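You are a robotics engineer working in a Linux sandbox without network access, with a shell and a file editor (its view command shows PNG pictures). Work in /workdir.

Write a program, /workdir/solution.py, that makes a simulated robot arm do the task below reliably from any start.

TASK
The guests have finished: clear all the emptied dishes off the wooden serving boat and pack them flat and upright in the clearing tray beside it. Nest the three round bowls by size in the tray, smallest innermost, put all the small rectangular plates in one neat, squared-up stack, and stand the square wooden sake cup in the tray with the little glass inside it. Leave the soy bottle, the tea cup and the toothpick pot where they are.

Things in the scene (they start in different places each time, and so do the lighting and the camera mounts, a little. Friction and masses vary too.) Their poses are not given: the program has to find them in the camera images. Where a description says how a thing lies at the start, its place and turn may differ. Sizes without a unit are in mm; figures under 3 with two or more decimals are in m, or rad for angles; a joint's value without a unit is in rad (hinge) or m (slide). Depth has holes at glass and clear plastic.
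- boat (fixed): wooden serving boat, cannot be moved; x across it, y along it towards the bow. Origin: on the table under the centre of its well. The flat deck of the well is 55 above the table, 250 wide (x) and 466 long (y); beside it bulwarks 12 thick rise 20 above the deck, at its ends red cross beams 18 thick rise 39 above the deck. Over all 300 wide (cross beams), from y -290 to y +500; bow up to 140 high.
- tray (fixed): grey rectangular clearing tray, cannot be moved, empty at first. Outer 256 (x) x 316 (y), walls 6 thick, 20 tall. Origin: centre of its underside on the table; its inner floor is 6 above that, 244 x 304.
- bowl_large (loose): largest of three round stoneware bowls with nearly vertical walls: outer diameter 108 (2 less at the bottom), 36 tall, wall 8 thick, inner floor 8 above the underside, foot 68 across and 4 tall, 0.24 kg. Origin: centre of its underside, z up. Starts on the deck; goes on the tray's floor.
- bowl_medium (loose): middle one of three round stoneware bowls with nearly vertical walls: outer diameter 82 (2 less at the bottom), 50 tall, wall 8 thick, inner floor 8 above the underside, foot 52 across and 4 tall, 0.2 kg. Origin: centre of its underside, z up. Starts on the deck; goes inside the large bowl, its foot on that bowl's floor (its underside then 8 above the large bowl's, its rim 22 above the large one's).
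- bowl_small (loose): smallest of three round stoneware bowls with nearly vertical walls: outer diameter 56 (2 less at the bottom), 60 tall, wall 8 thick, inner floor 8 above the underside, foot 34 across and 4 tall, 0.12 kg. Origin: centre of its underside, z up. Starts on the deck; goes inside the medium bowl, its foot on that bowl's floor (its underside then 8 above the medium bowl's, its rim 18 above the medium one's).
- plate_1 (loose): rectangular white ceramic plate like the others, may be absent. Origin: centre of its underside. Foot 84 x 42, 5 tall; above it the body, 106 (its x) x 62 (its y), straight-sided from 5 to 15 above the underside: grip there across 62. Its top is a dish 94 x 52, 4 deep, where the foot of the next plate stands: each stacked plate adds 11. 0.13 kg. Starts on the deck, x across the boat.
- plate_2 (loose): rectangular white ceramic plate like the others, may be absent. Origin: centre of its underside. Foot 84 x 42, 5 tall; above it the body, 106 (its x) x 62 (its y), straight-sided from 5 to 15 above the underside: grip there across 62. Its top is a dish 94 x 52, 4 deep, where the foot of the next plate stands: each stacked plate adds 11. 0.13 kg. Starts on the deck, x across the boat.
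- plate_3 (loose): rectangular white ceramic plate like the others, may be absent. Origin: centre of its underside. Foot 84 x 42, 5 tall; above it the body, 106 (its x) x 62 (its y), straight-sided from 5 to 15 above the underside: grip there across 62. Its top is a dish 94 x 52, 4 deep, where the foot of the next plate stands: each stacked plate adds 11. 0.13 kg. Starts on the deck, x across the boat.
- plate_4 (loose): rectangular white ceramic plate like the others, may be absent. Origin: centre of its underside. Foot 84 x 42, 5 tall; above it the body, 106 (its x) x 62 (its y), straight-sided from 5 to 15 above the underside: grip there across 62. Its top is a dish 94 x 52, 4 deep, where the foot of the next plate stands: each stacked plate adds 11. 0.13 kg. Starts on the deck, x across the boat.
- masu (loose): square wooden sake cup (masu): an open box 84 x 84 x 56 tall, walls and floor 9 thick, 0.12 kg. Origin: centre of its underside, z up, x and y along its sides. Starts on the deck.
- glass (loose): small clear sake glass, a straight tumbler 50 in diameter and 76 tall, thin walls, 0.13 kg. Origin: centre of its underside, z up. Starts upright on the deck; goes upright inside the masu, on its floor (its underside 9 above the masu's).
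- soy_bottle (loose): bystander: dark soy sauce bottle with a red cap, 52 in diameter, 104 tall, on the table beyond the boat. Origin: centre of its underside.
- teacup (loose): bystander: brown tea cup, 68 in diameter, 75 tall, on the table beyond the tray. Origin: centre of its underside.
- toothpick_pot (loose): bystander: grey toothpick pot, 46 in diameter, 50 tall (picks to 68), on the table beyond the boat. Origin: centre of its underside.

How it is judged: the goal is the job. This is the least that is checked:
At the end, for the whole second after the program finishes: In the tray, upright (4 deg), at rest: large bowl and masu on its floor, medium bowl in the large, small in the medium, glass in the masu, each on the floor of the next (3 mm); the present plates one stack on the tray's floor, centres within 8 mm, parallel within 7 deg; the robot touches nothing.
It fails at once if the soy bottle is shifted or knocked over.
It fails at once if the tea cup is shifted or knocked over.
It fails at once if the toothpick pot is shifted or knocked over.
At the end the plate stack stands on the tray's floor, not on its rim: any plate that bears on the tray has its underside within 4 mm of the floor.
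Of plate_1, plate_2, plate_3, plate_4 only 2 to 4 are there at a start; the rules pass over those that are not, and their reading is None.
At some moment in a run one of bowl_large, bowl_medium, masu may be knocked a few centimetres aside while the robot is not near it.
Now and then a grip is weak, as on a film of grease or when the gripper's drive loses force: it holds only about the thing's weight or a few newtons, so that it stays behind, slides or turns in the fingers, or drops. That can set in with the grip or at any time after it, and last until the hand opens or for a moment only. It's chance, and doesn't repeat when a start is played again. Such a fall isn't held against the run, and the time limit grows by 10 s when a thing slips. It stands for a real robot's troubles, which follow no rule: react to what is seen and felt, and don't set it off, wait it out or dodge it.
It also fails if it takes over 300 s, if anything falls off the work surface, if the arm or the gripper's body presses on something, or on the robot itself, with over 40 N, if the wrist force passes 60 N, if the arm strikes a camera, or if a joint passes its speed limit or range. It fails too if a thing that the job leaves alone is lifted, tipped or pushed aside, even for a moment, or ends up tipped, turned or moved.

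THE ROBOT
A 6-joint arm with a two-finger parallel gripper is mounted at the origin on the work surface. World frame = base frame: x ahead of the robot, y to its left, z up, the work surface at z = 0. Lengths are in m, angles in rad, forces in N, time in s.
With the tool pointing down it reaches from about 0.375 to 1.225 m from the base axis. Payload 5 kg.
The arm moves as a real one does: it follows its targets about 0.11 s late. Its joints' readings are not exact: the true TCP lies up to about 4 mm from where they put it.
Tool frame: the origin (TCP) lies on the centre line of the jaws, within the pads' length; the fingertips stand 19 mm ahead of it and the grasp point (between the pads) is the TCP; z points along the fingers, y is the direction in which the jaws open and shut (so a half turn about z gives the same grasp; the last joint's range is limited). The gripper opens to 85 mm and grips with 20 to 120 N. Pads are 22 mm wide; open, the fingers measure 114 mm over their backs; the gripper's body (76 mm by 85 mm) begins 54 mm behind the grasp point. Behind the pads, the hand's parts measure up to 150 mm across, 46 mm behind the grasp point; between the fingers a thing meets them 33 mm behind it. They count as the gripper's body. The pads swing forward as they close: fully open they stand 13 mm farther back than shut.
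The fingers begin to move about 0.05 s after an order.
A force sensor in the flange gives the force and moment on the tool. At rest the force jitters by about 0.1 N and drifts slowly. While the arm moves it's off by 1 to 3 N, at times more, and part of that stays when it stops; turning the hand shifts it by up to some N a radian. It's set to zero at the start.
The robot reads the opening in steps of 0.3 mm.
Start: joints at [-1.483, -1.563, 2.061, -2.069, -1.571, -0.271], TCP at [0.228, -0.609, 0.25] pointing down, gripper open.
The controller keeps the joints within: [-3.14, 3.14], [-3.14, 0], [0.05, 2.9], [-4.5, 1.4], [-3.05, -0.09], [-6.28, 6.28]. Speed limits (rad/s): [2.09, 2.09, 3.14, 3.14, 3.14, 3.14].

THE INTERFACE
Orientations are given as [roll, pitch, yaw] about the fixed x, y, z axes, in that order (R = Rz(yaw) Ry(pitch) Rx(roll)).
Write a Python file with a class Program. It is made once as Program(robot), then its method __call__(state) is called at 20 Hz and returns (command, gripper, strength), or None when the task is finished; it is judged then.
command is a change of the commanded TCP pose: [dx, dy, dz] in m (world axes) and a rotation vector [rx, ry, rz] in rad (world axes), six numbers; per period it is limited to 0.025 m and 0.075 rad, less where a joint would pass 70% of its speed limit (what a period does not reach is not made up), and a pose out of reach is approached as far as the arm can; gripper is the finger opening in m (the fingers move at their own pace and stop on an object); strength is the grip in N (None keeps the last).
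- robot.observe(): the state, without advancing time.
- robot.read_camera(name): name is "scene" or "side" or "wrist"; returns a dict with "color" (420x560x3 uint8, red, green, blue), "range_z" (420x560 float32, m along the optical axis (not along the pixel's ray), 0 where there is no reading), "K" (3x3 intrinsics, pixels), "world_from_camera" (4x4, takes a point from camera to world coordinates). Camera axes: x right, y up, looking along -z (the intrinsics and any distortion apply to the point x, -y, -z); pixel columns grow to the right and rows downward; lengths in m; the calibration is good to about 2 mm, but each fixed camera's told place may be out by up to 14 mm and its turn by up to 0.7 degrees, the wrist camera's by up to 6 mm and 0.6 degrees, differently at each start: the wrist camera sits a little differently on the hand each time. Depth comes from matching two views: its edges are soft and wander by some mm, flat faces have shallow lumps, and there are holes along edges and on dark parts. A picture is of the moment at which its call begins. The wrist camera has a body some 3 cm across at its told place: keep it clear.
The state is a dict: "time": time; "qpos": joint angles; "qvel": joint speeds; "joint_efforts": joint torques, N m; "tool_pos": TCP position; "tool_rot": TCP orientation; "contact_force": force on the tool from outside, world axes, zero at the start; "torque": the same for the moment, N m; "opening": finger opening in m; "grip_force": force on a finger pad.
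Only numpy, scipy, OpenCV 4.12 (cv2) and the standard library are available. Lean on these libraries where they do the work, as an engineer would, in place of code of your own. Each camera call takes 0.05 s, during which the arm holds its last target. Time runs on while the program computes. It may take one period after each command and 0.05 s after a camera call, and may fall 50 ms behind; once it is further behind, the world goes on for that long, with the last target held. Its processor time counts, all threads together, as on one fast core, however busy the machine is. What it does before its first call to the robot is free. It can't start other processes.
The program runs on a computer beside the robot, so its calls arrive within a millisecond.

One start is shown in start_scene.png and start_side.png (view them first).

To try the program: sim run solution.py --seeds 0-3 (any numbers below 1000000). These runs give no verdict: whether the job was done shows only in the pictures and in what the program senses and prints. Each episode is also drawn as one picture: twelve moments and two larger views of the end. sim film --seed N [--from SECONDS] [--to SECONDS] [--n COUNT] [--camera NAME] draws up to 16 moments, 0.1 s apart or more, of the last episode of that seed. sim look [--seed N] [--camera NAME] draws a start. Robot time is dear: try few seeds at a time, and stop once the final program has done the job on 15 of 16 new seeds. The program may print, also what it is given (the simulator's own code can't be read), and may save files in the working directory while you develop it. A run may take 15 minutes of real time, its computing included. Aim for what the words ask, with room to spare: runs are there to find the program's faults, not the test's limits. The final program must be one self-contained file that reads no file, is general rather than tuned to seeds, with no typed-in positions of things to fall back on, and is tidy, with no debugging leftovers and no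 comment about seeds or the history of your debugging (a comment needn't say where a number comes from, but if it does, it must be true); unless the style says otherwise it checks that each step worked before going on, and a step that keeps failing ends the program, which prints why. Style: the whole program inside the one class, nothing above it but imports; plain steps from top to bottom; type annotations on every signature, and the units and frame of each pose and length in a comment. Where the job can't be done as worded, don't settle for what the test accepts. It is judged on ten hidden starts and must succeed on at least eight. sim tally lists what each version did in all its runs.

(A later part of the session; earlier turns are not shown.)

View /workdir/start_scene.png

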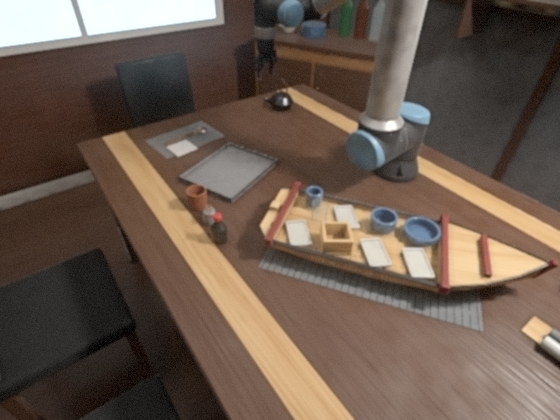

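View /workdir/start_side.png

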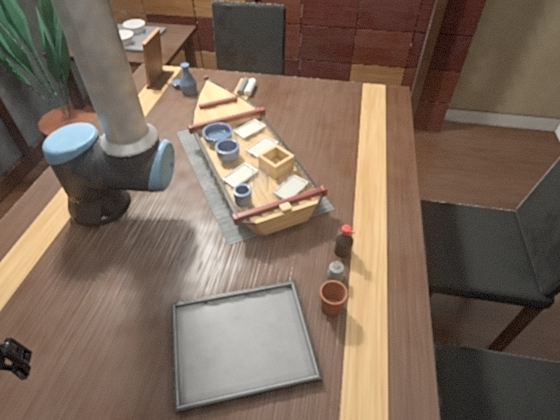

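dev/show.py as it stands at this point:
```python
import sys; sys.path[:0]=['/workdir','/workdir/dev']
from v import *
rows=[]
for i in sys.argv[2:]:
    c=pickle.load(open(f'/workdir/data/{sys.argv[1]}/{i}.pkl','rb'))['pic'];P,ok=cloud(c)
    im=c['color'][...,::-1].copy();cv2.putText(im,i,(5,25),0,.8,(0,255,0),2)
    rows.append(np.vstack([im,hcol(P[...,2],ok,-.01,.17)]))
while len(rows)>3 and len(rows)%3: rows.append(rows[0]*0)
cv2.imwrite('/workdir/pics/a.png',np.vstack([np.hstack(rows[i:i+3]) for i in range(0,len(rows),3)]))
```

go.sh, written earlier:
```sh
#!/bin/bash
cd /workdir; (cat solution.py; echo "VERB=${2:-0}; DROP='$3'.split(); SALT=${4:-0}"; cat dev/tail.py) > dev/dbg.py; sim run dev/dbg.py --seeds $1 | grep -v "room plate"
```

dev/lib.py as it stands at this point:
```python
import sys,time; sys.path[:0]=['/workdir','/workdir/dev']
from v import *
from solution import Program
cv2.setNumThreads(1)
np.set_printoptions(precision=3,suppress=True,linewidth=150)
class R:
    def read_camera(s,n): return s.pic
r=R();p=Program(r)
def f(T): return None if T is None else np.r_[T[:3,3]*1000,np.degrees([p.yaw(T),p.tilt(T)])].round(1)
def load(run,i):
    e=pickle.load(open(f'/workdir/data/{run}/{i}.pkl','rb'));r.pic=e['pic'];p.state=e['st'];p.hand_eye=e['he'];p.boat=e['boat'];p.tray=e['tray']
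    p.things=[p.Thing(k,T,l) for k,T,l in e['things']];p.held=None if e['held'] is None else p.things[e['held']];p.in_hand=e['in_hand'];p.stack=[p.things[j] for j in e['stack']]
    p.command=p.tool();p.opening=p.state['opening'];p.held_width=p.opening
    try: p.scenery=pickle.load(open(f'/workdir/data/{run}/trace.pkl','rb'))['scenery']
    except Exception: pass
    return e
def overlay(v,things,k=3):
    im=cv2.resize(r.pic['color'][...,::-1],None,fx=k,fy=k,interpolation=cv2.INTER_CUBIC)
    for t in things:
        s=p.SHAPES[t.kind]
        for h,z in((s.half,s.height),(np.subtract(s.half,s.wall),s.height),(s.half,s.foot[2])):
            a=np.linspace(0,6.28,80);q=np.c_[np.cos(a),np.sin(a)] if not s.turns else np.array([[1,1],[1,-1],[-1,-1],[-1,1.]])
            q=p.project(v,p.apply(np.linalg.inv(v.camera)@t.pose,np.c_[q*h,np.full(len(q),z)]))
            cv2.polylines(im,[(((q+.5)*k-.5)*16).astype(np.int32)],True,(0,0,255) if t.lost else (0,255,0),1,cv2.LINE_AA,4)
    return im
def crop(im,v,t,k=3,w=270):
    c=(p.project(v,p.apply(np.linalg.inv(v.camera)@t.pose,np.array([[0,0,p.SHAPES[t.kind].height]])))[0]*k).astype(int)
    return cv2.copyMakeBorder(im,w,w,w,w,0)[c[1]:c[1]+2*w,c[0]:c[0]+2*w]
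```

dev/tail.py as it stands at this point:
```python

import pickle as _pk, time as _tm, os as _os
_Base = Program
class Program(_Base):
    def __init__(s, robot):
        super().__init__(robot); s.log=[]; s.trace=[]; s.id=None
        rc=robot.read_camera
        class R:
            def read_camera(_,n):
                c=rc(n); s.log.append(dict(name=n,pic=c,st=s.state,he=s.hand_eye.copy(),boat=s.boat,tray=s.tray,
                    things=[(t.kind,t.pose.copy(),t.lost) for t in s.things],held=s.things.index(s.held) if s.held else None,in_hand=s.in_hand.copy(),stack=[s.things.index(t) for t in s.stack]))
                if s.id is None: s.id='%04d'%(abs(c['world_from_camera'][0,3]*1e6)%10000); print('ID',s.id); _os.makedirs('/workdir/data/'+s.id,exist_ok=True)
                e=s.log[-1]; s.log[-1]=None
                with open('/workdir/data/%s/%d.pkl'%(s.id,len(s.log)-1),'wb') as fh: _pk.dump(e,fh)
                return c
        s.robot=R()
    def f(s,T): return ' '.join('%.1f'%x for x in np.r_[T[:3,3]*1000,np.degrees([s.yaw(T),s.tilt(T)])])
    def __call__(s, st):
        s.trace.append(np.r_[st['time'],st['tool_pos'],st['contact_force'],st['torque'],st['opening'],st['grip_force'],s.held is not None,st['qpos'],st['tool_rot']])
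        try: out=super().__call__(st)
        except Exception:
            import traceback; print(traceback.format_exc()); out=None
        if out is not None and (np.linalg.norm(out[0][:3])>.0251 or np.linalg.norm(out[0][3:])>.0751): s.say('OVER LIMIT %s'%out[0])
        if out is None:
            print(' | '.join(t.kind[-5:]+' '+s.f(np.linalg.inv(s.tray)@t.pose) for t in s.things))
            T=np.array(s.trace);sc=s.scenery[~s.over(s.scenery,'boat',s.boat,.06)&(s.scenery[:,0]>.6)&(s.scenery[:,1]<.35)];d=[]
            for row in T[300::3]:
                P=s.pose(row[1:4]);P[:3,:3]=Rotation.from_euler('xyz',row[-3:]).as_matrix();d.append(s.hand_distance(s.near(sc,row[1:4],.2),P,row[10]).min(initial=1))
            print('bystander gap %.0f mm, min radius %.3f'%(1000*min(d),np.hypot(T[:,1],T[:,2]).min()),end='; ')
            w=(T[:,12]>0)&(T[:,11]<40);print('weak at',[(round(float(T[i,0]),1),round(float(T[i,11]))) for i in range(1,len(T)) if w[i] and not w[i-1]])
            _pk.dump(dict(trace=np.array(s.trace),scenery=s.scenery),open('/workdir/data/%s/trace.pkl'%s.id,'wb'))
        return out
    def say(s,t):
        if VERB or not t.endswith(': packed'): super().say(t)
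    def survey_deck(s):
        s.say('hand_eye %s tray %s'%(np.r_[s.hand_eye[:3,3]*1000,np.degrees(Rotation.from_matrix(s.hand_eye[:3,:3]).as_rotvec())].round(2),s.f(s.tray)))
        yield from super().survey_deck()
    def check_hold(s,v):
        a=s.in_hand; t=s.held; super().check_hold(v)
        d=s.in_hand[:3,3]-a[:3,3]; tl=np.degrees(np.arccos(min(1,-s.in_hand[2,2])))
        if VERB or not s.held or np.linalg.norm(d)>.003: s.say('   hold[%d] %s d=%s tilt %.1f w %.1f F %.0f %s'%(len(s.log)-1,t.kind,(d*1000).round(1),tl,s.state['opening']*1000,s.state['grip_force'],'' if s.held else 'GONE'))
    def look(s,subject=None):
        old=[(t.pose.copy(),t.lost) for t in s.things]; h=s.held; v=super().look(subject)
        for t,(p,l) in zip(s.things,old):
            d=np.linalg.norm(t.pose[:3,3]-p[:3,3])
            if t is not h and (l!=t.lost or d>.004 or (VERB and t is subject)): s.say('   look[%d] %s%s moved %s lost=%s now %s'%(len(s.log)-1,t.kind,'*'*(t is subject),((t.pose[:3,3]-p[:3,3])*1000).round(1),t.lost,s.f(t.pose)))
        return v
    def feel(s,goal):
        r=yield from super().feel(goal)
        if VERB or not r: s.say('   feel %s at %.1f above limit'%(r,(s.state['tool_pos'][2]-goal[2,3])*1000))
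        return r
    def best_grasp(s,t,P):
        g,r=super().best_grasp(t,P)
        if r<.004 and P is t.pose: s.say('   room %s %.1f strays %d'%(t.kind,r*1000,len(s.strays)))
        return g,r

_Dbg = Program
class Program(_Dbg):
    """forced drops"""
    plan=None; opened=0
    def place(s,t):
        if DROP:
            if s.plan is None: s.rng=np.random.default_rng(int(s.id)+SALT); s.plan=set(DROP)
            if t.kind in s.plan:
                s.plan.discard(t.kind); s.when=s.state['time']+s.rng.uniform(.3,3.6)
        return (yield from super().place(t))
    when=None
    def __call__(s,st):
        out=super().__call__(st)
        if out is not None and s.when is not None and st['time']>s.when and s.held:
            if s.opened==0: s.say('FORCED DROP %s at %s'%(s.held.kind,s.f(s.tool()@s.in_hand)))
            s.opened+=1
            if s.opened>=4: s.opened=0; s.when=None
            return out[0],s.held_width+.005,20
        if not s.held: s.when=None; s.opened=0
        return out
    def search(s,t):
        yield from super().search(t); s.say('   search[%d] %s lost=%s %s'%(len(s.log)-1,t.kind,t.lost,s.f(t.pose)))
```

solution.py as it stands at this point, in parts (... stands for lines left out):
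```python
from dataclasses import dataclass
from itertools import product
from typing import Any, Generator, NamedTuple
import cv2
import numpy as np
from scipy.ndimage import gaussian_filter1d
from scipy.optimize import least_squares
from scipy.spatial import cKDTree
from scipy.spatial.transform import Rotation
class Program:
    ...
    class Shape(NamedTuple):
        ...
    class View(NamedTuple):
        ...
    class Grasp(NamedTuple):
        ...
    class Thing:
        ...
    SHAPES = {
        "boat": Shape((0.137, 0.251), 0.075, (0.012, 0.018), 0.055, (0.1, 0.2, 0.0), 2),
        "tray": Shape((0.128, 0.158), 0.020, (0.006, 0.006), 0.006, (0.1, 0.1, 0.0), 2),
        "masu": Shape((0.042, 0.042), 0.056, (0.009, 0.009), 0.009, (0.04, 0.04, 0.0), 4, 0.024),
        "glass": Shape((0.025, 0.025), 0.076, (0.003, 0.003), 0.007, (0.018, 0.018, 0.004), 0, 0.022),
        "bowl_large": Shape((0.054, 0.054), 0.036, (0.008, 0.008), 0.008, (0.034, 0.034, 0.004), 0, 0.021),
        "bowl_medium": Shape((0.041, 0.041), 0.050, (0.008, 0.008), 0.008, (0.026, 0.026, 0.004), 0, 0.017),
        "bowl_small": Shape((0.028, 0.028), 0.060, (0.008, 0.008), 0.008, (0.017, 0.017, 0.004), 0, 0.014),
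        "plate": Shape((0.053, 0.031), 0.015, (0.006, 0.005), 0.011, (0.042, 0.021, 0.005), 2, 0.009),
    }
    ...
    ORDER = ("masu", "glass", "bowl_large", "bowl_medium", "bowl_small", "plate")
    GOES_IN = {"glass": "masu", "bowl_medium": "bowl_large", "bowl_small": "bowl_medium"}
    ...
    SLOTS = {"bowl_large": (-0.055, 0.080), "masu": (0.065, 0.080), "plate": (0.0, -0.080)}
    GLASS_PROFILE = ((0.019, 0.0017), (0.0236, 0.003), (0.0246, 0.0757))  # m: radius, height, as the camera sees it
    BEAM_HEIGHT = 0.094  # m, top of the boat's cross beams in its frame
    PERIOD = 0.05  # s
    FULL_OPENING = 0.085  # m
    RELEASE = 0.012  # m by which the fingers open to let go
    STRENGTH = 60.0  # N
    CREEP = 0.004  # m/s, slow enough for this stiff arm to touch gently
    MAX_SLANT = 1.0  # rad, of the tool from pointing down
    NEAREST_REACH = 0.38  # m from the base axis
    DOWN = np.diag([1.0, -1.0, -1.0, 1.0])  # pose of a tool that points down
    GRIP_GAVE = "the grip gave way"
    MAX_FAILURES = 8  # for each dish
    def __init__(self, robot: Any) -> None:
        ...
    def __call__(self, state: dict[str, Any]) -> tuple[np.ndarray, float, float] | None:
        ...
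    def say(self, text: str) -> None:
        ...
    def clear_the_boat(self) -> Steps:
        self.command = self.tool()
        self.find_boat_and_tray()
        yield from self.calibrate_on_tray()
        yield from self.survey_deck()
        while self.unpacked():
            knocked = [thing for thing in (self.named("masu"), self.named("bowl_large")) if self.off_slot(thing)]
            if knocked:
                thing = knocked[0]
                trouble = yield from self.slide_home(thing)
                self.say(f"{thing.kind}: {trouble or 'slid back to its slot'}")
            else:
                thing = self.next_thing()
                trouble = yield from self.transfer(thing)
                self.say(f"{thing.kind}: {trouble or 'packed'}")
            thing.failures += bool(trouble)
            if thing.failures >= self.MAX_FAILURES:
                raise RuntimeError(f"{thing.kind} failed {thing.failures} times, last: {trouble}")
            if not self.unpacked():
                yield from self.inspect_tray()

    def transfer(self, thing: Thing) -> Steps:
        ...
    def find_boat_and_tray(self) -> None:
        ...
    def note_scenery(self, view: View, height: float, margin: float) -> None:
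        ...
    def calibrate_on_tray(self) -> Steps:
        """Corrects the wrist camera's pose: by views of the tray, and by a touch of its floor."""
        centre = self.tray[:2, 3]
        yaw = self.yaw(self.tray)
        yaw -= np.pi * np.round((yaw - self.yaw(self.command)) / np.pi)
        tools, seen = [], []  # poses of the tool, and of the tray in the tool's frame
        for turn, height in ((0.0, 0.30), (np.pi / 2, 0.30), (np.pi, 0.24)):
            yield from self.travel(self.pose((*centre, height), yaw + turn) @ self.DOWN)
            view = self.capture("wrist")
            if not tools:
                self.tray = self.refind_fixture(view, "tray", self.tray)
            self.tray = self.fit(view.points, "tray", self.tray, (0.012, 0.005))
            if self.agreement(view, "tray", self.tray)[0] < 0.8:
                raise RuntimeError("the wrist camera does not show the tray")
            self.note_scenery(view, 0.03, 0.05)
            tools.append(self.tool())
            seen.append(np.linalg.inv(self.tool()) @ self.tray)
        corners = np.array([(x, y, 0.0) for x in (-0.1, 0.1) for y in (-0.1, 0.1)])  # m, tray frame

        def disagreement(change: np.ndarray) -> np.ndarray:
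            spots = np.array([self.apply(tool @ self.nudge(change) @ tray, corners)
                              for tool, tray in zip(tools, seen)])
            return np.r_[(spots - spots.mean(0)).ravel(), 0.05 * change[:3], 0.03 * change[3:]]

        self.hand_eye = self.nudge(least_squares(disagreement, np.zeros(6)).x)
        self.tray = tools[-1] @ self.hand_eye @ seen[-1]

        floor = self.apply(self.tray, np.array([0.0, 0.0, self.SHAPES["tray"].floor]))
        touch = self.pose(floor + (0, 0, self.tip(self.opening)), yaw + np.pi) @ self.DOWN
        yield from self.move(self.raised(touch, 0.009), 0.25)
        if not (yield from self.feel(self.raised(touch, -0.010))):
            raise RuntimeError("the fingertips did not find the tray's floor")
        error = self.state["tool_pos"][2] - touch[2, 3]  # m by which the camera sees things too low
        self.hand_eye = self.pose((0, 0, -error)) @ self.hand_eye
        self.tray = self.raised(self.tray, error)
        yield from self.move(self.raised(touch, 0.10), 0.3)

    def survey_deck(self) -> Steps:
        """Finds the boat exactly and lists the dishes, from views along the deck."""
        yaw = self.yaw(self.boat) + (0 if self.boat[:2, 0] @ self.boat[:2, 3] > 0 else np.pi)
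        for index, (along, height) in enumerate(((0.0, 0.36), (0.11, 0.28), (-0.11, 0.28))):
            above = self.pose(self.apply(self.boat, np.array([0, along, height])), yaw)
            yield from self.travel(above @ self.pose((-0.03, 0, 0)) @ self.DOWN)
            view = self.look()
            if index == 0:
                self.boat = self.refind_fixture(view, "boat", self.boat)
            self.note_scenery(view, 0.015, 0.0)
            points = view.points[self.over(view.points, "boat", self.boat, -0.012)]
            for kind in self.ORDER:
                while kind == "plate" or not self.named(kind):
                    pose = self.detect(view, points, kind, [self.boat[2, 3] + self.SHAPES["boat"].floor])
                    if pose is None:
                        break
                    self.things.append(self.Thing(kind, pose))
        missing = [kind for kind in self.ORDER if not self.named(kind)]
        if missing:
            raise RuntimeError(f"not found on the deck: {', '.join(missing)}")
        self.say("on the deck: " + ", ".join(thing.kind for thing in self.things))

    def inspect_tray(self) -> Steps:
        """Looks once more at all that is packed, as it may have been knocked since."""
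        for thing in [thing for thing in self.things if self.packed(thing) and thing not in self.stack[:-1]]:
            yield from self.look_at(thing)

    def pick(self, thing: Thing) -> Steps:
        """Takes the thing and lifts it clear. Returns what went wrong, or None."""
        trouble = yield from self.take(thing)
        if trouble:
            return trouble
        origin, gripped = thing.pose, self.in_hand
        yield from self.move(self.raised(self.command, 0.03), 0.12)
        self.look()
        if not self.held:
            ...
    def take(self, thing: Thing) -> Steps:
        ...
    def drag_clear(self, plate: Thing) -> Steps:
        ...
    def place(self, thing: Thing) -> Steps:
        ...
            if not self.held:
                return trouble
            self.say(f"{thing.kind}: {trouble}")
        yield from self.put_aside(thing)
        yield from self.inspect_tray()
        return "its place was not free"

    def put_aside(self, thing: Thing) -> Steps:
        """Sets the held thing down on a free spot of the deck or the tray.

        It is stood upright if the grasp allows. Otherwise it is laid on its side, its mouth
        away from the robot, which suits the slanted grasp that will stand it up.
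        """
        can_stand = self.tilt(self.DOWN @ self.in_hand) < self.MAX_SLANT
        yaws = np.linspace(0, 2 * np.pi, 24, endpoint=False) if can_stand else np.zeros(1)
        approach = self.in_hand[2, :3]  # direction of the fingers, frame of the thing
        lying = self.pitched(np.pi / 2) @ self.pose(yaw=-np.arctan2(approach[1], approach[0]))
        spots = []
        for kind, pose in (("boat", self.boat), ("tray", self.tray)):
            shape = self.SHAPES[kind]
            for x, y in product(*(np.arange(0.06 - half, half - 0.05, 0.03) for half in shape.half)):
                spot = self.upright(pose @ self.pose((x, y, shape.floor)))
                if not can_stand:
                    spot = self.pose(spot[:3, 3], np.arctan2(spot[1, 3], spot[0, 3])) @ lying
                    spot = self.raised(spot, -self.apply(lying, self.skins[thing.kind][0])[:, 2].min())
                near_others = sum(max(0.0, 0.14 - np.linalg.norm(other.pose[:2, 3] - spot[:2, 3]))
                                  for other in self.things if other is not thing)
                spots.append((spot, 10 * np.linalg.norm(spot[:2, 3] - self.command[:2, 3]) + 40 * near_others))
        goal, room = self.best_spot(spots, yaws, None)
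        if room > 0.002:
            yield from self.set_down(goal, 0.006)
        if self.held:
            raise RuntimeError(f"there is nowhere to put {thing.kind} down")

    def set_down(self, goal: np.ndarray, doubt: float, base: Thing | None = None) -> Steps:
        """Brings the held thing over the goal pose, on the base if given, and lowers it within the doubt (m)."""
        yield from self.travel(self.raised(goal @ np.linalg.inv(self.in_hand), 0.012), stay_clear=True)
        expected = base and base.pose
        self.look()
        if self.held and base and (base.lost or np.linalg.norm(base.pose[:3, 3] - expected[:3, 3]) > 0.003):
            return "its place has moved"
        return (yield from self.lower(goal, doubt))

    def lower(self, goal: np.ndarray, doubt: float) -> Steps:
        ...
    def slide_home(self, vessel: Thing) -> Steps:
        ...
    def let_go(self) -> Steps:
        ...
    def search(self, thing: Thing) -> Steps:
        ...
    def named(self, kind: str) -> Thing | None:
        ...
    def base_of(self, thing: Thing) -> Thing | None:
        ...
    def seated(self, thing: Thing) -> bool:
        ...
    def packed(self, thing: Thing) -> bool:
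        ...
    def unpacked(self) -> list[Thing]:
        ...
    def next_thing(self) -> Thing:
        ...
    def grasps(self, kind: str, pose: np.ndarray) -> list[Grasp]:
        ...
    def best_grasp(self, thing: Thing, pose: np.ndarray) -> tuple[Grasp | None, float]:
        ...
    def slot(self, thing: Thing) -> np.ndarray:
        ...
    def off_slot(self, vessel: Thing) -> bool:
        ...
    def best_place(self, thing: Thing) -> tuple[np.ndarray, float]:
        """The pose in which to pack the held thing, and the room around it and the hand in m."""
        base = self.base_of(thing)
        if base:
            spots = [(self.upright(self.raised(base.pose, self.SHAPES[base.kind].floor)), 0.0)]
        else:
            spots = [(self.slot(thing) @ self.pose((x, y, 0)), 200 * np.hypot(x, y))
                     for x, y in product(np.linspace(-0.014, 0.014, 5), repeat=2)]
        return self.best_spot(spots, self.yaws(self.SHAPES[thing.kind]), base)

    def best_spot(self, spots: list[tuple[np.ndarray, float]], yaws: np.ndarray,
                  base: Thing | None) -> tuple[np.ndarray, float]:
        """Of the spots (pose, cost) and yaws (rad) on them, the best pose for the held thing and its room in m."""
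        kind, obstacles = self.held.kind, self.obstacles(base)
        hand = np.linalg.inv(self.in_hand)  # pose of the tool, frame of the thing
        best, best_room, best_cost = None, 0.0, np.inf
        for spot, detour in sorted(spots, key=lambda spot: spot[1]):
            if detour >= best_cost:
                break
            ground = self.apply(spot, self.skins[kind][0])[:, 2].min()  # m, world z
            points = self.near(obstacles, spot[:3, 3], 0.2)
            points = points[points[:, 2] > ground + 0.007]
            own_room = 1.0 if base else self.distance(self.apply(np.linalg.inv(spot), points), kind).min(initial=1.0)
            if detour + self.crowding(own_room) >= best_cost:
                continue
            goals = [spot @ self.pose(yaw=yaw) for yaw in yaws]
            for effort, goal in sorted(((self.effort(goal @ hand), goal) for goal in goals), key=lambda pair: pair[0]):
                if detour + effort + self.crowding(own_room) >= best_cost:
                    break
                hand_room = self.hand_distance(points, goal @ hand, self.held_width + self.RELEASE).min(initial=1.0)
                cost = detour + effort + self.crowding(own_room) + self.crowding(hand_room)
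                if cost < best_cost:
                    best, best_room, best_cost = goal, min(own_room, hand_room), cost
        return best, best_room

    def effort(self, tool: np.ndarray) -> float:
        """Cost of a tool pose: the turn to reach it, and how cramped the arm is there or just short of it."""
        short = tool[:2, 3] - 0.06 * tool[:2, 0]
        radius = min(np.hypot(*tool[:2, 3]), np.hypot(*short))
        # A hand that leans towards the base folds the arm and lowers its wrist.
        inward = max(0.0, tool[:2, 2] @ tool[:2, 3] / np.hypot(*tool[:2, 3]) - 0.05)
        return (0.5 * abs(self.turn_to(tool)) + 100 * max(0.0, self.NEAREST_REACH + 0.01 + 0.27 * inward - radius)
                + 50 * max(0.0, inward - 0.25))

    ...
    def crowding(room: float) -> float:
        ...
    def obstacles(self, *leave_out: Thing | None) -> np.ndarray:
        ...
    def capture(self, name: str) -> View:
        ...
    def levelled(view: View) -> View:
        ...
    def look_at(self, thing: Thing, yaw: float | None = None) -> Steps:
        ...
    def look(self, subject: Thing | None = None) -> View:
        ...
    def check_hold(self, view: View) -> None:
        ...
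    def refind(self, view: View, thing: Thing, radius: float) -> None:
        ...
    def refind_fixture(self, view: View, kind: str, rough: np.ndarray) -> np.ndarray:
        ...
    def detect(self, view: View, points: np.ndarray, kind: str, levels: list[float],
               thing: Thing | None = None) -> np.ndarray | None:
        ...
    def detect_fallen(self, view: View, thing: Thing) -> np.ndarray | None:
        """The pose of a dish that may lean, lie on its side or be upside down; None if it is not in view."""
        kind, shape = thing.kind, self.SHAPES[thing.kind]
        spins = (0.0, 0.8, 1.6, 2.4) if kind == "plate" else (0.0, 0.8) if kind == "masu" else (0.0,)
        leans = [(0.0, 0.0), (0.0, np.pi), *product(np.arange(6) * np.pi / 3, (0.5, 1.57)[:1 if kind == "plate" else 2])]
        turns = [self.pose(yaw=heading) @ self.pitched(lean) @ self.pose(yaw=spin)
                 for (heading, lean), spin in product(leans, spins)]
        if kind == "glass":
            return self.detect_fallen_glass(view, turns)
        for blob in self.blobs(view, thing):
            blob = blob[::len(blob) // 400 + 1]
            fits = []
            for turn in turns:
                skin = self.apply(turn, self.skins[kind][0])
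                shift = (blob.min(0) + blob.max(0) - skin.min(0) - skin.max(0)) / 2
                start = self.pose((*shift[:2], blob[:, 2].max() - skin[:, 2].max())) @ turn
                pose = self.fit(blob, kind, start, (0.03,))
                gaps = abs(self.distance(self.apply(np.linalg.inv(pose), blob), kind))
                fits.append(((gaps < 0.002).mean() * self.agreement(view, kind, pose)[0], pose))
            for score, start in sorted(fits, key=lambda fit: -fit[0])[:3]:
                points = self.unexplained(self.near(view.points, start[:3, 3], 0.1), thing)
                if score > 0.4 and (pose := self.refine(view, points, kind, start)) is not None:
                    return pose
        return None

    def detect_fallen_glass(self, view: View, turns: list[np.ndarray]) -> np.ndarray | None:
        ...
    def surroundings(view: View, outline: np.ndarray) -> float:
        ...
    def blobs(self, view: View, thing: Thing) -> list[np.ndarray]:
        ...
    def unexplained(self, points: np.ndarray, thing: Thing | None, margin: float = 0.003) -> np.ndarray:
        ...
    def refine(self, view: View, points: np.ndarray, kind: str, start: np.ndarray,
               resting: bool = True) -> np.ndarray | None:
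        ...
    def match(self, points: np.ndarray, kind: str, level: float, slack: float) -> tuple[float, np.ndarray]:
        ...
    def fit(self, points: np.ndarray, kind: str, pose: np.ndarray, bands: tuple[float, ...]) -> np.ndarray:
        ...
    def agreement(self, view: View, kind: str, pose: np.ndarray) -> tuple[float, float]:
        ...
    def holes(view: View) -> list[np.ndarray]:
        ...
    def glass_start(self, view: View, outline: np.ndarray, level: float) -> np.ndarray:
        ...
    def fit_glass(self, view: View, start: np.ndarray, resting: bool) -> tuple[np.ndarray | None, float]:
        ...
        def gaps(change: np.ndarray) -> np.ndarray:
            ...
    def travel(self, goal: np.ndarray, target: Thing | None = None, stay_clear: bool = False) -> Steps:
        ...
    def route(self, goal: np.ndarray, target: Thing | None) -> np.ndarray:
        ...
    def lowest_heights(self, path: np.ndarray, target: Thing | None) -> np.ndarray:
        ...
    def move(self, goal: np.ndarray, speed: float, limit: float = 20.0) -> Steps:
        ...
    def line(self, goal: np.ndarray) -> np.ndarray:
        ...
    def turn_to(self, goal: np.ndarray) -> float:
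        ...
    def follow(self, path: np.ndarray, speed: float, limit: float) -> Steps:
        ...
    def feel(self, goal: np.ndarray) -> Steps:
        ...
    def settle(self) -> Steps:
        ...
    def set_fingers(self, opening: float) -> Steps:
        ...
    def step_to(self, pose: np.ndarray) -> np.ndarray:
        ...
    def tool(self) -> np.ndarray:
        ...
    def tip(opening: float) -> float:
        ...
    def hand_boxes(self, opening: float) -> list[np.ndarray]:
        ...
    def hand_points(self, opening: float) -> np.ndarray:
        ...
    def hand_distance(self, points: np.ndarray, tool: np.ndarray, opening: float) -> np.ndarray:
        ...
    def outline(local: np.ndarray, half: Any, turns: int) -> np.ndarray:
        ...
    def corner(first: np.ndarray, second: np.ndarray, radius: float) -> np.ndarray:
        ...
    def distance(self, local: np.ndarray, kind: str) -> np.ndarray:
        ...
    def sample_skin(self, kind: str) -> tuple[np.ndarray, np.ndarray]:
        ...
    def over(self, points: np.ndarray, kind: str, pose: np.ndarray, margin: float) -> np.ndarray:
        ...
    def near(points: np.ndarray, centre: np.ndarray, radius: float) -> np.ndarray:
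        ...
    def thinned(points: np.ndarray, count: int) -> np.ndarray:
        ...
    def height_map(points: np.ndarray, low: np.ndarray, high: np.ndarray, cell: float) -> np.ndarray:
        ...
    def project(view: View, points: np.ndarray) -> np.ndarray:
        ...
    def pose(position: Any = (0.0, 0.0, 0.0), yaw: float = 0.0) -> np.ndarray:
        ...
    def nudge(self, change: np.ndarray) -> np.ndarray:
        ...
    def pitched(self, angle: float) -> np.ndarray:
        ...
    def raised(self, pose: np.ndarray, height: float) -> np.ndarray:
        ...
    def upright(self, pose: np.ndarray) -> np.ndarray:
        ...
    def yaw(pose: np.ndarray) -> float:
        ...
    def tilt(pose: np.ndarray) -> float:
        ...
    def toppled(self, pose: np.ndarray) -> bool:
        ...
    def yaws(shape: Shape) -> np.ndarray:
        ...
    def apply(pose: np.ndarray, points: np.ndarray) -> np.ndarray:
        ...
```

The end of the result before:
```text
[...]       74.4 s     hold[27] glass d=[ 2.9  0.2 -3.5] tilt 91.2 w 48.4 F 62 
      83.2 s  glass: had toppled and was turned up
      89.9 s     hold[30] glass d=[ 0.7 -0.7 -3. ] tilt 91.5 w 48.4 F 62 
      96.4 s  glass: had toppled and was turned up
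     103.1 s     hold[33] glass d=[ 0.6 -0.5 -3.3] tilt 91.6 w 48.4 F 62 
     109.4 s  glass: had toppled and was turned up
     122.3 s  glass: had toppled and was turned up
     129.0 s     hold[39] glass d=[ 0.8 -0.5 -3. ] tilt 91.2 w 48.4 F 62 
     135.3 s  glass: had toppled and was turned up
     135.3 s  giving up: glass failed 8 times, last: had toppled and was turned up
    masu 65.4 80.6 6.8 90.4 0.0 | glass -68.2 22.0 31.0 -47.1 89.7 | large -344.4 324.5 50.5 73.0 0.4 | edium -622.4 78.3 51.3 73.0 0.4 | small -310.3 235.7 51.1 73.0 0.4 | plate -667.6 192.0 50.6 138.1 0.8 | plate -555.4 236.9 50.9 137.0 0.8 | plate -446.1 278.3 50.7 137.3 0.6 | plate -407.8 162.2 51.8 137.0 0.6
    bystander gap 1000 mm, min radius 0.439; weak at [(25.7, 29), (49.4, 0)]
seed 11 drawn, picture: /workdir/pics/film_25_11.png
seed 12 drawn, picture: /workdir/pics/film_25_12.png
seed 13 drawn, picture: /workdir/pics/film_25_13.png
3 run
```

```bash
cd /workdir; python3 - <<'E'
exec(open('dev/lib.py').read())
def rep(t):
    pose=t.pose;skin=p.apply(pose,p.skins[t.kind][0]);ground=skin[:,2].min();pts=p.near(p.obstacles(t),pose[:3,3],.22);pts=pts[pts[:,2]>ground+.007]
    for g in sorted(p.grasps(t.kind,pose),key=lambda g:g.cost)[:22:2]:
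        print(round(g.cost,1),f(np.linalg.inv(pose)@g.tool@p.DOWN),np.array([p.hand_distance(pts,g.tool,g.opening).min(),p.apply(g.tool,p.hand_points(g.width))[:,2].min()-ground,p.hand_distance(skin,g.tool,g.opening).min()])*1000)
load('0444',36);t=p.named('glass');p.look(t);print(f(t.pose));rep(t)
load('2210',78);t=[t for t in p.things if t.kind=='plate' and p.tilt(t.pose)>.3][0];p.look(t);rep(t)
E
python3 dev/show.py 2210 70 78 59
```

View /workdir/pics/a.png

```text
[ 434.1 -441.9   28.4   43.6   89.2]
0.0 [  0.    0.   66.  -40.8  45.8] [0.259 6.574 8.5  ]
1.0 [  0.    0.   68.  -40.8  34.4] [ 0.259 -6.547  8.5  ]
2.0 [  0.    0.   66.  -40.8  45.8] [0.259 6.574 5.   ]
2.6 [  0.    0.   68.  139.2  34.4] [0.259 7.587 8.5  ]
2.7 [  0.    0.   66.  -25.8  45.8] [ 1.655 -2.995  8.5  ]
3.0 [  0.    0.   68.  -40.8  34.4] [ 0.259 -6.547  5.   ]
3.7 [  0.    0.   72.  -55.8  45.8] [-8.387 -2.914  8.5  ]
3.8 [  0.    0.   68.  -55.8  34.4] [ -8.016 -11.848   8.5  ]
4.0 [  0.    0.   66.  154.2  45.8] [ 1.655 -2.995  8.5  ]
4.6 [  0.    0.   72.  139.2  45.8] [0.259 6.655 5.   ]
4.7 [  0.    0.   66.  -55.8  45.8] [-8.387 -2.995  5.   ]
0.0 [ 0.  -0.  19.5  0.   0. ] [-12.805  -6.846   8.5  ]
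1.8 [12.  -0.  19.5  0.   0. ] [-10.388  -6.793   8.5  ]
2.0 [ 0.  -0.  19.5  0.   0. ] [-12.805  -6.846   5.   ]
3.4 [ 12.   -0.   19.5 180.    0. ] [-10.388  -6.793   8.5  ]
3.6 [24.  -0.  19.5  0.   0. ] [-4.694 -6.74   8.5  ]
3.8 [12.  -0.  19.5  0.   0. ] [-10.388  -6.793   5.   ]
5.2 [-24.   -0.   19.5 180.    0. ] [-19.326  -6.953   8.5  ]
5.4 [-12.   -0.   19.5 180.    0. ] [-18.743  -6.9     5.   ]
5.6 [24.  -0.  19.5  0.   0. ] [-4.694 -6.74   5.   ]
7.2 [-24.   -0.   19.5 180.    0. ] [-19.326  -6.953   5.   ]
```

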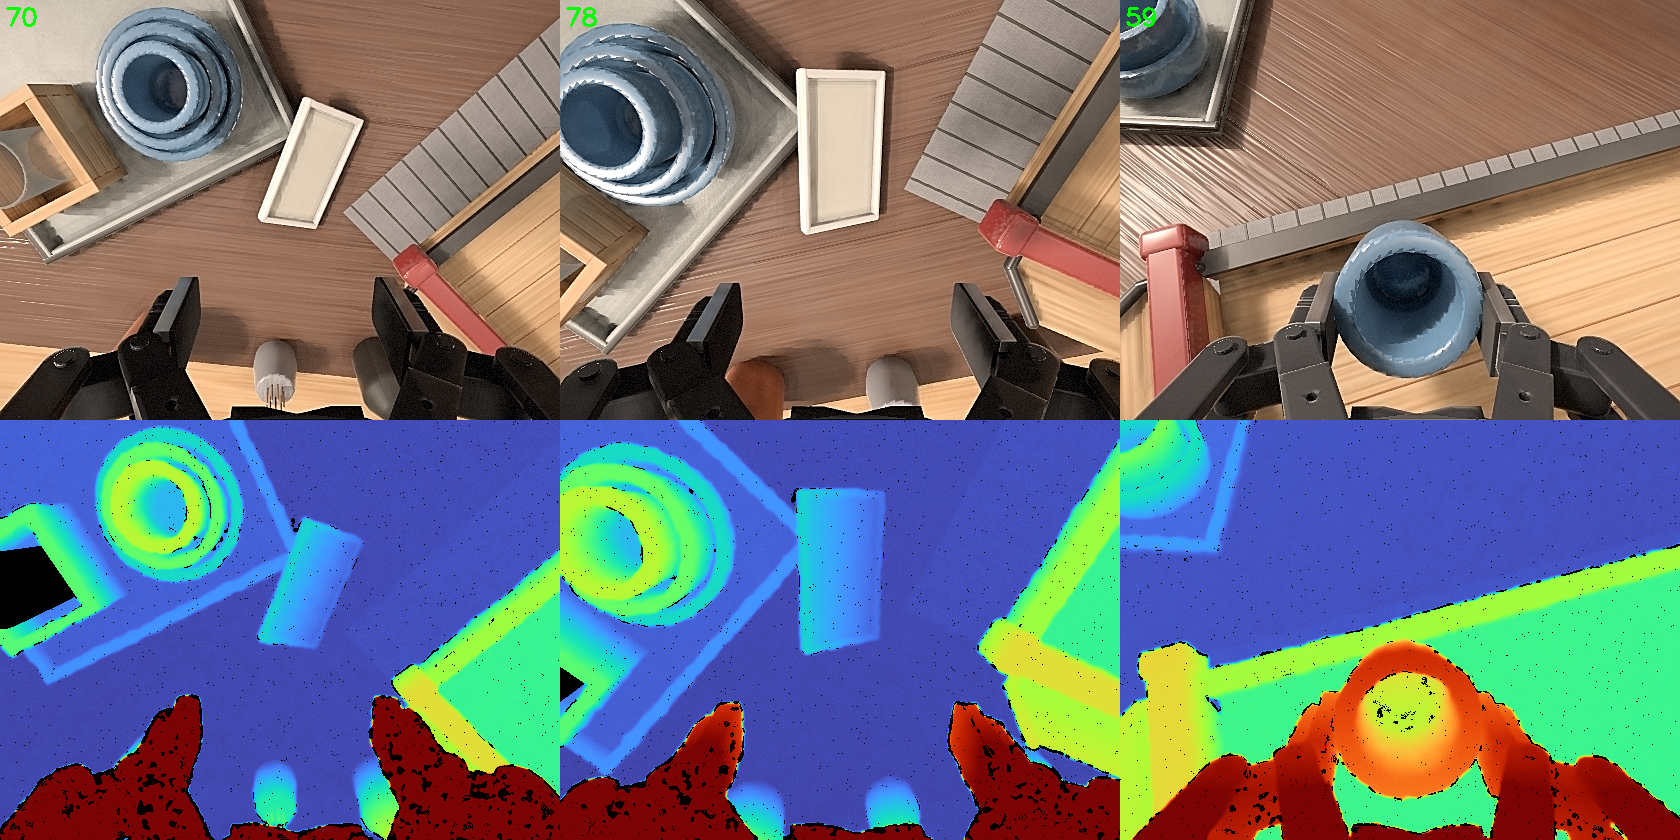

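```bash
cd /workdir; python3 - <<'E'
exec(open('dev/lib.py').read())
for i in (61,62):
 load('7500',i);v=p.capture('wrist');t=p.named('bowl_small');B=p.blobs(v,t);print([(len(b),b.mean(0)) for b in B])
 blob=B[0];blob=blob[::len(blob)//400+1];kind=t.kind
 turn=p.pitched(np.pi);skin=p.apply(turn,p.skins[kind][0])
 shift = (blob.min(0) + blob.max(0) - skin.min(0) - skin.max(0)) / 2
 start = p.pose((*shift[:2], blob[:, 2].max() - skin[:, 2].max())) @ turn
 pose=p.fit(blob,kind,start,(.03,));print(f(start),f(pose),(abs(p.distance(p.apply(np.linalg.inv(pose),blob),kind))<.002).mean(),p.agreement(v,kind,pose))
 pts=p.unexplained(p.near(v.points,pose[:3,3],.1),t);T=p.fit(pts,kind,pose,(.01,.004));print(f(T),p.agreement(v,kind,T),(abs(p.distance(p.apply(np.linalg.inv(T),pts),kind))<.002).sum())
E
```

```text
[(2048, array([ 0.561, -0.117,  0.054])), (614, array([ 0.83 , -0.25 ,  0.048]))]
[ 563.6 -114.8   61.4  180.   180. ] [ 563.5 -112.3   59.9  179.9  175.3] 0.7280701754385965 (np.float64(0.8350515463917526), np.float64(0.941747572815534))
[ 564.8 -115.8   61.  -179.9  173.4] (np.float64(0.5463917525773195), np.float64(0.941747572815534)) 1643
[(747, array([ 0.563, -0.118,  0.055]))]
[ 564.6 -115.1   60.5  180.   180. ] [ 566.  -110.    59.5  180.   179.4] 0.9866310160427807 (np.float64(1.0), np.float64(1.0))
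[ 565.9 -109.3   59.4 -180.   177.8] (np.float64(0.9900990099009901), np.float64(0.9805825242718447)) 792
```

```bash
cd /workdir; python3 - <<'E'
exec(open('dev/ed.py').read())
between('''            for score, start in sorted(fits''','''        return None

    def detect_fallen_glass''','''            # A fit may have latched on to the wrong side of a wall, so it is also tried from beside.
            best = [pose for score, pose in sorted(fits, key=lambda fit: -fit[0])[:2] if score > 0.4]
            for start, (x, y) in product(best, ((0, 0), (0.004, 0), (-0.004, 0), (0, 0.004), (0, -0.004))):
                if (pose := self.refine(view, blob, kind, self.pose((x, y, 0)) @ start)) is not None:
                    return pose
''')
rep('''            blob = blob[::len(blob) // 400 + 1]
            fits = []''','''            sample, fits = blob[::len(blob) // 400 + 1], []''')
rep('''self.fit(blob, kind, start, (0.03,))
                gaps = abs(self.distance(self.apply(np.linalg.inv(pose), blob), kind))''','''self.fit(sample, kind, start, (0.03,))
                gaps = abs(self.distance(self.apply(np.linalg.inv(pose), sample), kind))''')
between('''    def put_aside(''','''    def set_down(''','''    def put_aside(self, thing: Thing) -> Steps:
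        """Sets the held thing down on a free spot of the deck or the tray.

        It is stood upright if the grasp allows. Otherwise it is laid on its side, where there
        is room for the slanted grasp that will stand it up.
        """
        hands = [np.linalg.inv(self.in_hand)]  # poses of the tool that need room, frame of the thing
        if self.tilt(self.DOWN @ self.in_hand) < self.MAX_SLANT:
            rest, headings, yaws = np.eye(4), (0.0,), np.linspace(0, 2 * np.pi, 24, endpoint=False)
        else:
            rest = self.pitched(np.pi / 2) @ self.pose(yaw=-np.arctan2(self.in_hand[2, 1], self.in_hand[2, 0]))
            headings, yaws = (0.0, 1.3, -1.3), np.zeros(1)  # rad, of its mouth from straight away from the base
            mouth = self.pose((self.SHAPES[thing.kind].height - 0.01, 0, 0), np.pi)
            hands.append(np.linalg.inv(rest) @ mouth @ self.DOWN @ self.pitched(0.8))
        rest = self.raised(rest, -self.apply(rest, self.skins[thing.kind][0])[:, 2].min())
        spots = []
        for kind, pose in (("boat", self.boat), ("tray", self.tray)):
            shape = self.SHAPES[kind]
            for x, y, heading in product(*(np.arange(0.06 - half, half - 0.05, 0.03) for half in shape.half), headings):
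                spot = self.apply(pose, np.array([x, y, shape.floor]))
                near_others = sum(max(0.0, 0.14 - np.linalg.norm(other.pose[:2, 3] - spot[:2]))
                                  for other in self.things if other is not thing)
                spots.append((self.pose(spot, np.arctan2(spot[1], spot[0]) + heading) @ rest,
                              10 * np.linalg.norm(spot[:2] - self.command[:2, 3]) + 40 * near_others))
        goal, room = self.best_spot(spots, yaws, hands, None)
        if room > 0.002:
            yield from self.set_down(goal, 0.006)
        if self.held:
            raise RuntimeError(f"there is nowhere to put {thing.kind} down")

''')
rep("self.best_spot(spots, self.yaws(self.SHAPES[thing.kind]), base)","self.best_spot(spots, self.yaws(self.SHAPES[thing.kind]), [np.linalg.inv(self.in_hand)], base)")
between('''    def best_spot(''','''    def effort(''','''    def best_spot(self, spots: list[tuple[np.ndarray, float]], yaws: np.ndarray, hands: list[np.ndarray],
                  base: Thing | None) -> tuple[np.ndarray, float]:
        """Of the spots (pose, cost) and the yaws (rad) on them, the best pose for the held thing.

        Also returns the room (m) around it and around the hands (tool poses in the thing's frame).
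        """
        kind, obstacles, opening = self.held.kind, self.obstacles(base), self.held_width + self.RELEASE
        best, best_room, best_cost = None, 0.0, np.inf
        for spot, detour in sorted(spots, key=lambda spot: spot[1]):
            if detour >= best_cost:
                break
            ground = self.apply(spot, self.skins[kind][0])[:, 2].min()  # m, world z
            points = self.near(obstacles, spot[:3, 3], 0.25)
            points = points[points[:, 2] > ground + 0.007]
            own_room = 1.0 if base else self.distance(self.apply(np.linalg.inv(spot), points), kind).min(initial=1.0)
            least_cost = detour + self.crowding(own_room)
            goals = [spot @ self.pose(yaw=yaw) for yaw in yaws] if least_cost < best_cost else []
            efforts = [sum(self.effort(goal @ hand) for hand in hands) for goal in goals]
            for effort, goal in sorted(zip(efforts, goals), key=lambda pair: pair[0]):
                if least_cost + effort >= best_cost:
                    break
                hand_room = min(self.hand_distance(points, goal @ hand, opening).min(initial=1.0) for hand in hands)
                cost = least_cost + effort + self.crowding(hand_room)
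                if cost < best_cost:
                    best, best_room, best_cost = goal, min(own_room, hand_room), cost
        return best, best_room

''')
save()
E
python3 - <<'E'
exec(open('dev/lib.py').read())
for i in (61,62):
    load('7500',i);v=p.capture('wrist');t0=time.time();print(f(p.detect_fallen(v,p.named('bowl_small'))),time.time()-t0)
E
dev/go.sh 11,13 0 "glass bowl_medium bowl_small plate" || true
```

```text
[ 567.  -110.    60.2  180.   178.5] 0.15219426155090332
[ 566.  -109.8   59.5 -180.   179.1] 0.1453096866607666
seed 11: ran (203.15 s, 7.2 s of it while the program computed)
  peaks (forces smoothed over 0.04 s; joint_speed as a share of its limit): {'wrist_N': 22.06, 'joint_speed': 0.69}
  printed:
    ID 0444
      12.7 s  hand_eye [ 4.21 -1.98 -0.28  0.51  0.01  0.  ] tray 484.5 -391.7 -0.4 -61.3 0.4
      20.2 s  on the deck: masu, glass, bowl_large, bowl_medium, bowl_small, plate, plate, plate
      44.5 s  FORCED DROP glass at 569.0 -467.8 87.4 -0.8 0.0
      44.5 s     look[17] masu* moved [29.6  7.1  0.1] lost=False now 615.0 -403.3 5.7 28.6 0.4
      44.8 s  the grip gave way
      44.8 s     hold[18] glass d=[0. 0. 0.] tilt 0.7 w 52.5 F 0 GONE
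      46.0 s  glass: it slipped out above its place
      56.1 s  masu: slid back to its slot
      57.0 s     search[23] glass lost=False 520.4 -451.7 30.8 -60.0 90.2
      57.0 s  glass: found again
      65.0 s     hold[25] glass d=[1.2 0.4 2.8] tilt 45.5 w 48.4 F 62 
      72.3 s  glass: had toppled and was turned up
      91.8 s     hold[35] bowl_large d=[-2.1 -2.7  1.7] tilt 1.6 w 7.6 F 58 
     107.5 s  FORCED DROP bowl_medium at 419.6 152.2 95.1 -0.1 0.6
     108.0 s  the grip gave way
     108.0 s     hold[42] bowl_medium d=[0. 0. 0.] tilt 0.6 w 0.0 F 0 GONE
     109.2 s  bowl_medium: dropped on the way
     110.1 s     search[43] bowl_medium lost=False 438.8 126.6 60.7 -1.0 15.0
     110.1 s  bowl_medium: found again
     132.5 s  FORCED DROP bowl_small at 532.2 -295.5 81.0 -1.3 0.0
     132.8 s  the grip gave way
     132.8 s     hold[53] bowl_small d=[0. 0. 0.] tilt 1.5 w 53.3 F 0 GONE
     134.2 s  bowl_small: it slipped out above its place
     143.2 s  FORCED DROP plate at 395.0 -362.6 47.2 117.3 0.0
     143.7 s  the grip gave way
     143.7 s     hold[58] plate d=[0. 0. 0.] tilt 0.4 w 44.6 F 0 GONE
     145.6 s  plate: dropped on the way
     150.8 s  the grip gave way
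     150.8 s     hold[62] plate d=[0. 0. 0.] tilt 0.6 w 31.8 F 0 GONE
     152.7 s  plate: dropped on the way
     157.5 s     hold[65] plate d=[4.1 0.3 0.5] tilt 0.6 w 60.1 F 65 
     201.7 s  done: all dishes are packed
    masu 63.2 76.8 5.6 89.0 0.1 | glass 63.2 77.1 15.0 179.7 0.4 | large -56.4 78.3 4.6 45.0 0.0 | edium -56.3 75.7 12.8 60.0 0.0 | small -55.1 78.2 20.6 61.4 0.1 | plate -2.2 -80.3 27.6 -179.5 0.1 | plate -1.0 -80.2 5.6 -179.8 0.1 | plate -1.5 -80.4 16.6 -179.7 0.2
    bystander gap 47 mm, min radius 0.443; weak at [(44.8, 0), (107.6, 0), (132.6, 0), (143.3, 0), (150.4, 22)]
seed 13: ran (226.35 s, 8.45 s of it while the program computed)
  peaks (forces smoothed over 0.04 s; joint_speed as a share of its limit): {'wrist_N': 16.36, 'joint_speed': 0.52}
  printed:
    ID 7500
      13.4 s  hand_eye [ 0.08 -3.47  2.21  0.28 -0.4  -0.  ] tray 466.9 -309.7 -0.5 -73.0 0.4
      21.4 s  on the deck: masu, glass, bowl_large, bowl_medium, bowl_small, plate, plate, plate, plate
      41.1 s     hold[16] glass d=[ 1.8  0.2 -3. ] tilt 1.0 w 48.4 F 62 
      42.4 s  FORCED DROP glass at 536.3 -136.5 118.7 0.8 0.6
      42.9 s  the grip gave way
      42.9 s     hold[17] glass d=[0. 0. 0.] tilt 1.0 w 25.0 F 0 GONE
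      44.3 s  glass: dropped on the way
      45.2 s     search[18] glass lost=False 549.9 -300.8 57.8 -67.7 113.6
      45.2 s  glass: found again
      47.5 s     look[19] glass* moved [-3.9 -7.  -4.1] lost=False now 546.0 -307.8 53.7 -65.3 108.8
      52.8 s     hold[20] glass d=[ 5.6  0.4 20.8] tilt 74.1 w 47.6 F 62 
      65.5 s  glass: had toppled and was turned up
      66.9 s     look[22] glass* moved [-19.4 -75.2  -1.4] lost=False now 420.0 -322.3 29.6 -14.4 89.9
      79.8 s  glass: had toppled and was turned up
      95.1 s     look[32] bowl_large* moved [-10.1  23.5   1.9] lost=False now 666.2 137.8 54.8 0.0 0.4
     117.1 s  FORCED DROP bowl_medium at 427.7 33.2 92.5 1.1 0.4
     117.6 s  the grip gave way
     117.6 s     hold[42] bowl_medium d=[0. 0. 0.] tilt 0.8 w 0.0 F 0 GONE
     118.8 s  bowl_medium: dropped on the way
     120.4 s     look[43] bowl_medium* moved [-5.7  0.8 -4.1] lost=False now 425.0 -6.4 -0.5 0.0 0.4
     136.2 s     hold[51] bowl_small d=[-2.  -0.5  4.2] tilt 0.1 w 53.6 F 28 
     138.5 s  bowl_small: the grip was too weak to carry it
     145.7 s  FORCED DROP bowl_small at 529.6 -214.0 81.5 2.0 0.1
     146.0 s  the grip gave way
     146.0 s     hold[56] bowl_small d=[0. 0. 0.] tilt 0.8 w 44.6 F 0 GONE
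     147.5 s  bowl_small: it slipped out above its place
     147.5 s     room bowl_small -10.6 strays 27
     154.4 s  FORCED DROP plate at 426.4 -112.1 62.4 89.4 0.2
     154.9 s  the grip gave way
     154.9 s     hold[61] plate d=[0. 0. 0.] tilt 0.4 w 29.6 F 0 GONE
     156.8 s  plate: dropped on the way
     158.1 s     search[62] plate lost=False 410.0 -143.8 6.7 -91.3 8.8
     158.1 s  plate: found again
     224.9 s  done: all dishes are packed
    masu 65.0 79.9 6.4 88.7 0.1 | glass 62.9 80.8 15.7 -30.1 0.4 | large -56.9 79.0 5.4 30.0 0.1 | edium -57.1 78.4 13.5 75.0 0.1 | small -54.8 78.3 21.4 73.0 0.2 | plate -1.1 -81.0 39.2 179.8 0.0 | plate -1.0 -80.6 28.1 179.9 0.1 | plate -0.6 -80.5 17.1 179.5 0.1 | plate -0.2 -80.2 6.1 -0.6 0.2
    bystander gap 73 mm, min radius 0.389; weak at [(42.5, 0), (117.2, 0), (135.9, 1), (145.8, 0), (154.5, 0)]
seed 11 drawn, picture: /workdir/pics/film_27_11.png
seed 13 drawn, picture: /workdir/pics/film_27_13.png
2 run
```

```bash
cd /workdir; python3 - <<'E'
import pickle,numpy as np
np.set_printoptions(precision=2,suppress=True,linewidth=160)
T=pickle.load(open('data/0444/trace.pkl','rb'))['trace'];v=abs(np.diff(T[:,13:19],axis=0))/np.diff(T[:,0])[:,None]/[2.09,2.09,3.14,3.14,3.14,3.14]
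for i in np.nonzero(v.max(1)>.6)[0][::3]: print(T[i,:4],v[i],T[i,13:19])
exec(open('dev/ed.py').read())
between('''        floor = self.apply(self.tray, np''','''        error = self''','''        floor = self.apply(self.tray, np.array([0.0, 0.0, self.SHAPES["tray"].floor]))
        touch = self.pose(floor + (0, 0, self.tip(self.opening)), yaw + np.pi) @ self.DOWN
        # The camera and the joints each tell the floor's height to some mm: creep past both.
        low, high = sorted((0.0, -self.tray[2, 3]))  # m above the touch that the camera expects
        yield from self.move(self.raised(touch, high + 0.006), 0.25)
        if not (yield from self.feel(self.raised(touch, low - 0.006))):
            raise RuntimeError("the fingertips did not find the tray's floor")
''')
between('''    def survey_deck(''','''    def inspect_tray''','''    def survey_deck(self) -> Steps:
        """Finds the boat exactly and lists the dishes, from views along the deck."""
        for along, height in ((0.0, 0.36), (0.11, 0.28), (-0.11, 0.28)):
            view = yield from self.view_deck(along, height)
            if along == 0:
                self.boat = self.refind_fixture(view, "boat", self.boat)
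            self.note_scenery(view, 0.015, 0.0)
            self.note_dishes(view)
        self.say("on the deck: " + ", ".join(thing.kind for thing in self.things))
        # One of each must be there: what was not seen standing is searched for in its turn.
        deck = self.raised(self.boat, self.SHAPES["boat"].floor)
        self.things += [self.Thing(kind, deck, lost=True) for kind in self.ORDER if not self.named(kind)]

    def view_deck(self, along: float, height: float) -> Steps:
        """Returns a view from the height (m, boat z) over a point along the deck (m, boat y)."""
        yaw = self.yaw(self.boat) + (0 if self.boat[:2, 0] @ self.boat[:2, 3] > 0 else np.pi)
        above = self.pose(self.apply(self.boat, np.array([0, along, height])), yaw)
        yield from self.travel(above @ self.pose((-0.03, 0, 0)) @ self.DOWN)
        return self.look()

    def note_dishes(self, view: View) -> None:
        """Lists the dishes that stand on the deck in the view and are not yet known."""
        points = view.points[self.over(view.points, "boat", self.boat, -0.012)]
        for kind in self.ORDER:
            while kind == "plate" or not self.named(kind):
                pose = self.detect(view, points, kind, [self.boat[2, 3] + self.SHAPES["boat"].floor])
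                if pose is None or any(np.linalg.norm(thing.pose[:3, 3] - pose[:3, 3]) < 0.04 for thing in self.things):
                    break
                self.things.append(self.Thing(kind, pose))

''')
rep('''            if not self.unpacked():
                yield from self.inspect_tray()
''','''            if not self.unpacked():
                self.note_dishes((yield from self.view_deck(0.0, 0.36)))
                yield from self.inspect_tray()
''')
rep('''            spots = [(self.upright(self.raised(base.pose, self.SHAPES[base.kind].floor)), 0.0)]
''','''            spot = self.raised(base.pose, self.SHAPES[base.kind].floor)
            if thing.kind == "plate" and np.linalg.norm(self.stack[0].pose[:2, 3] - spot[:2, 3]) < 0.003:
                # Line up with the lowest plate, so that small errors do not add up.
                spot = self.raised(self.stack[0].pose, spot[2, 3] - self.stack[0].pose[2, 3])
            spots = [(self.upright(spot), 0.0)]
''')
save()
E
cat >> dev/tail.py <<'E'

_Dbg2 = Program
class Program(_Dbg2):
    """displaced slot, to exercise sliding of a filled nest"""
    def transfer(s,t):
        if SALT==77:
            if t.kind=='bowl_large': s.SLOTS=dict(s.SLOTS,bowl_large=(-.04,.02))
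            if t.kind=='bowl_medium': s.SLOTS=dict(s.SLOTS,bowl_large=(-.04,-.03))
            if t.kind=='bowl_small': s.SLOTS=dict(s.SLOTS,bowl_large=(-.055,.08))
        return (yield from super().transfer(t))
E
dev/go.sh 2 0 "" 77
```

```text
[60.43  0.47 -0.37  0.12] [0.03 0.24 0.17 0.62 0.04 0.01] [-0.94 -1.5   2.47 -2.94 -1.61  0.1 ]
[60.58  0.47 -0.37  0.1 ] [0.03 0.37 0.14 0.66 0.04 0.  ] [-0.93 -1.41  2.55 -3.24 -1.63  0.1 ]
[65.78  0.48 -0.39  0.11] [0.06 0.33 0.11 0.67 0.06 0.03] [-0.94 -1.39  2.54 -3.35 -1.63  0.09]
[65.93  0.48 -0.39  0.12] [0.06 0.17 0.17 0.69 0.05 0.04] [-0.96 -1.48  2.48 -3.02 -1.61  0.07]
seed 2: ran (178.77 s, 4.22 s of it while the program computed)
  peaks (forces smoothed over 0.04 s; joint_speed as a share of its limit): {'wrist_N': 18.33, 'joint_speed': 0.52}
  printed:
    ID 3910
      12.2 s  hand_eye [ 4.15 -1.21 -0.15  0.3  -0.1   0.  ] tray 362.2 -392.7 -0.5 -72.3 0.4
      19.3 s  on the deck: masu, glass, bowl_large, bowl_medium, bowl_small, plate, plate
      26.1 s     feel False at 0.4 above limit
      27.2 s  masu: the grip was too weak to carry it
      35.1 s  masu: the grip was too weak to carry it
      72.0 s     hold[28] bowl_large d=[-2.2  2.4  1.1] tilt 1.6 w 6.8 F 59 
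     107.1 s  bowl_large: slid back to its slot
     133.0 s     look[50] bowl_small* moved [-5.9 -1.1 -0. ] lost=False now 420.2 -314.9 21.4 2.7 0.3
     134.7 s     look[52] bowl_large* moved [-7.5 -0.4 -0.1] lost=False now 416.6 -315.0 5.5 -12.3 0.4
     134.7 s  bowl_large: slid back to its slot
     175.1 s     look[69] bowl_medium* moved [-4.1 -0.3 -0.1] lost=False now 420.3 -314.0 13.7 0.0 0.4
     177.3 s  done: all dishes are packed
    masu 64.7 80.5 6.5 179.4 0.0 | glass 65.3 80.6 15.3 75.3 0.4 | large -56.9 76.2 5.5 60.0 0.1 | edium -57.4 79.3 13.6 72.3 0.1 | small -57.0 79.5 21.6 75.0 0.2 | plate -0.9 -79.0 6.5 -179.4 0.2 | plate -1.6 -78.8 17.5 -179.3 0.1
    bystander gap 62 mm, min radius 0.380; weak at [(24.3, 20), (31.4, 34), (125.9, 21)]
seed 2 drawn, picture: /workdir/pics/film_28_2.png
1 run
```

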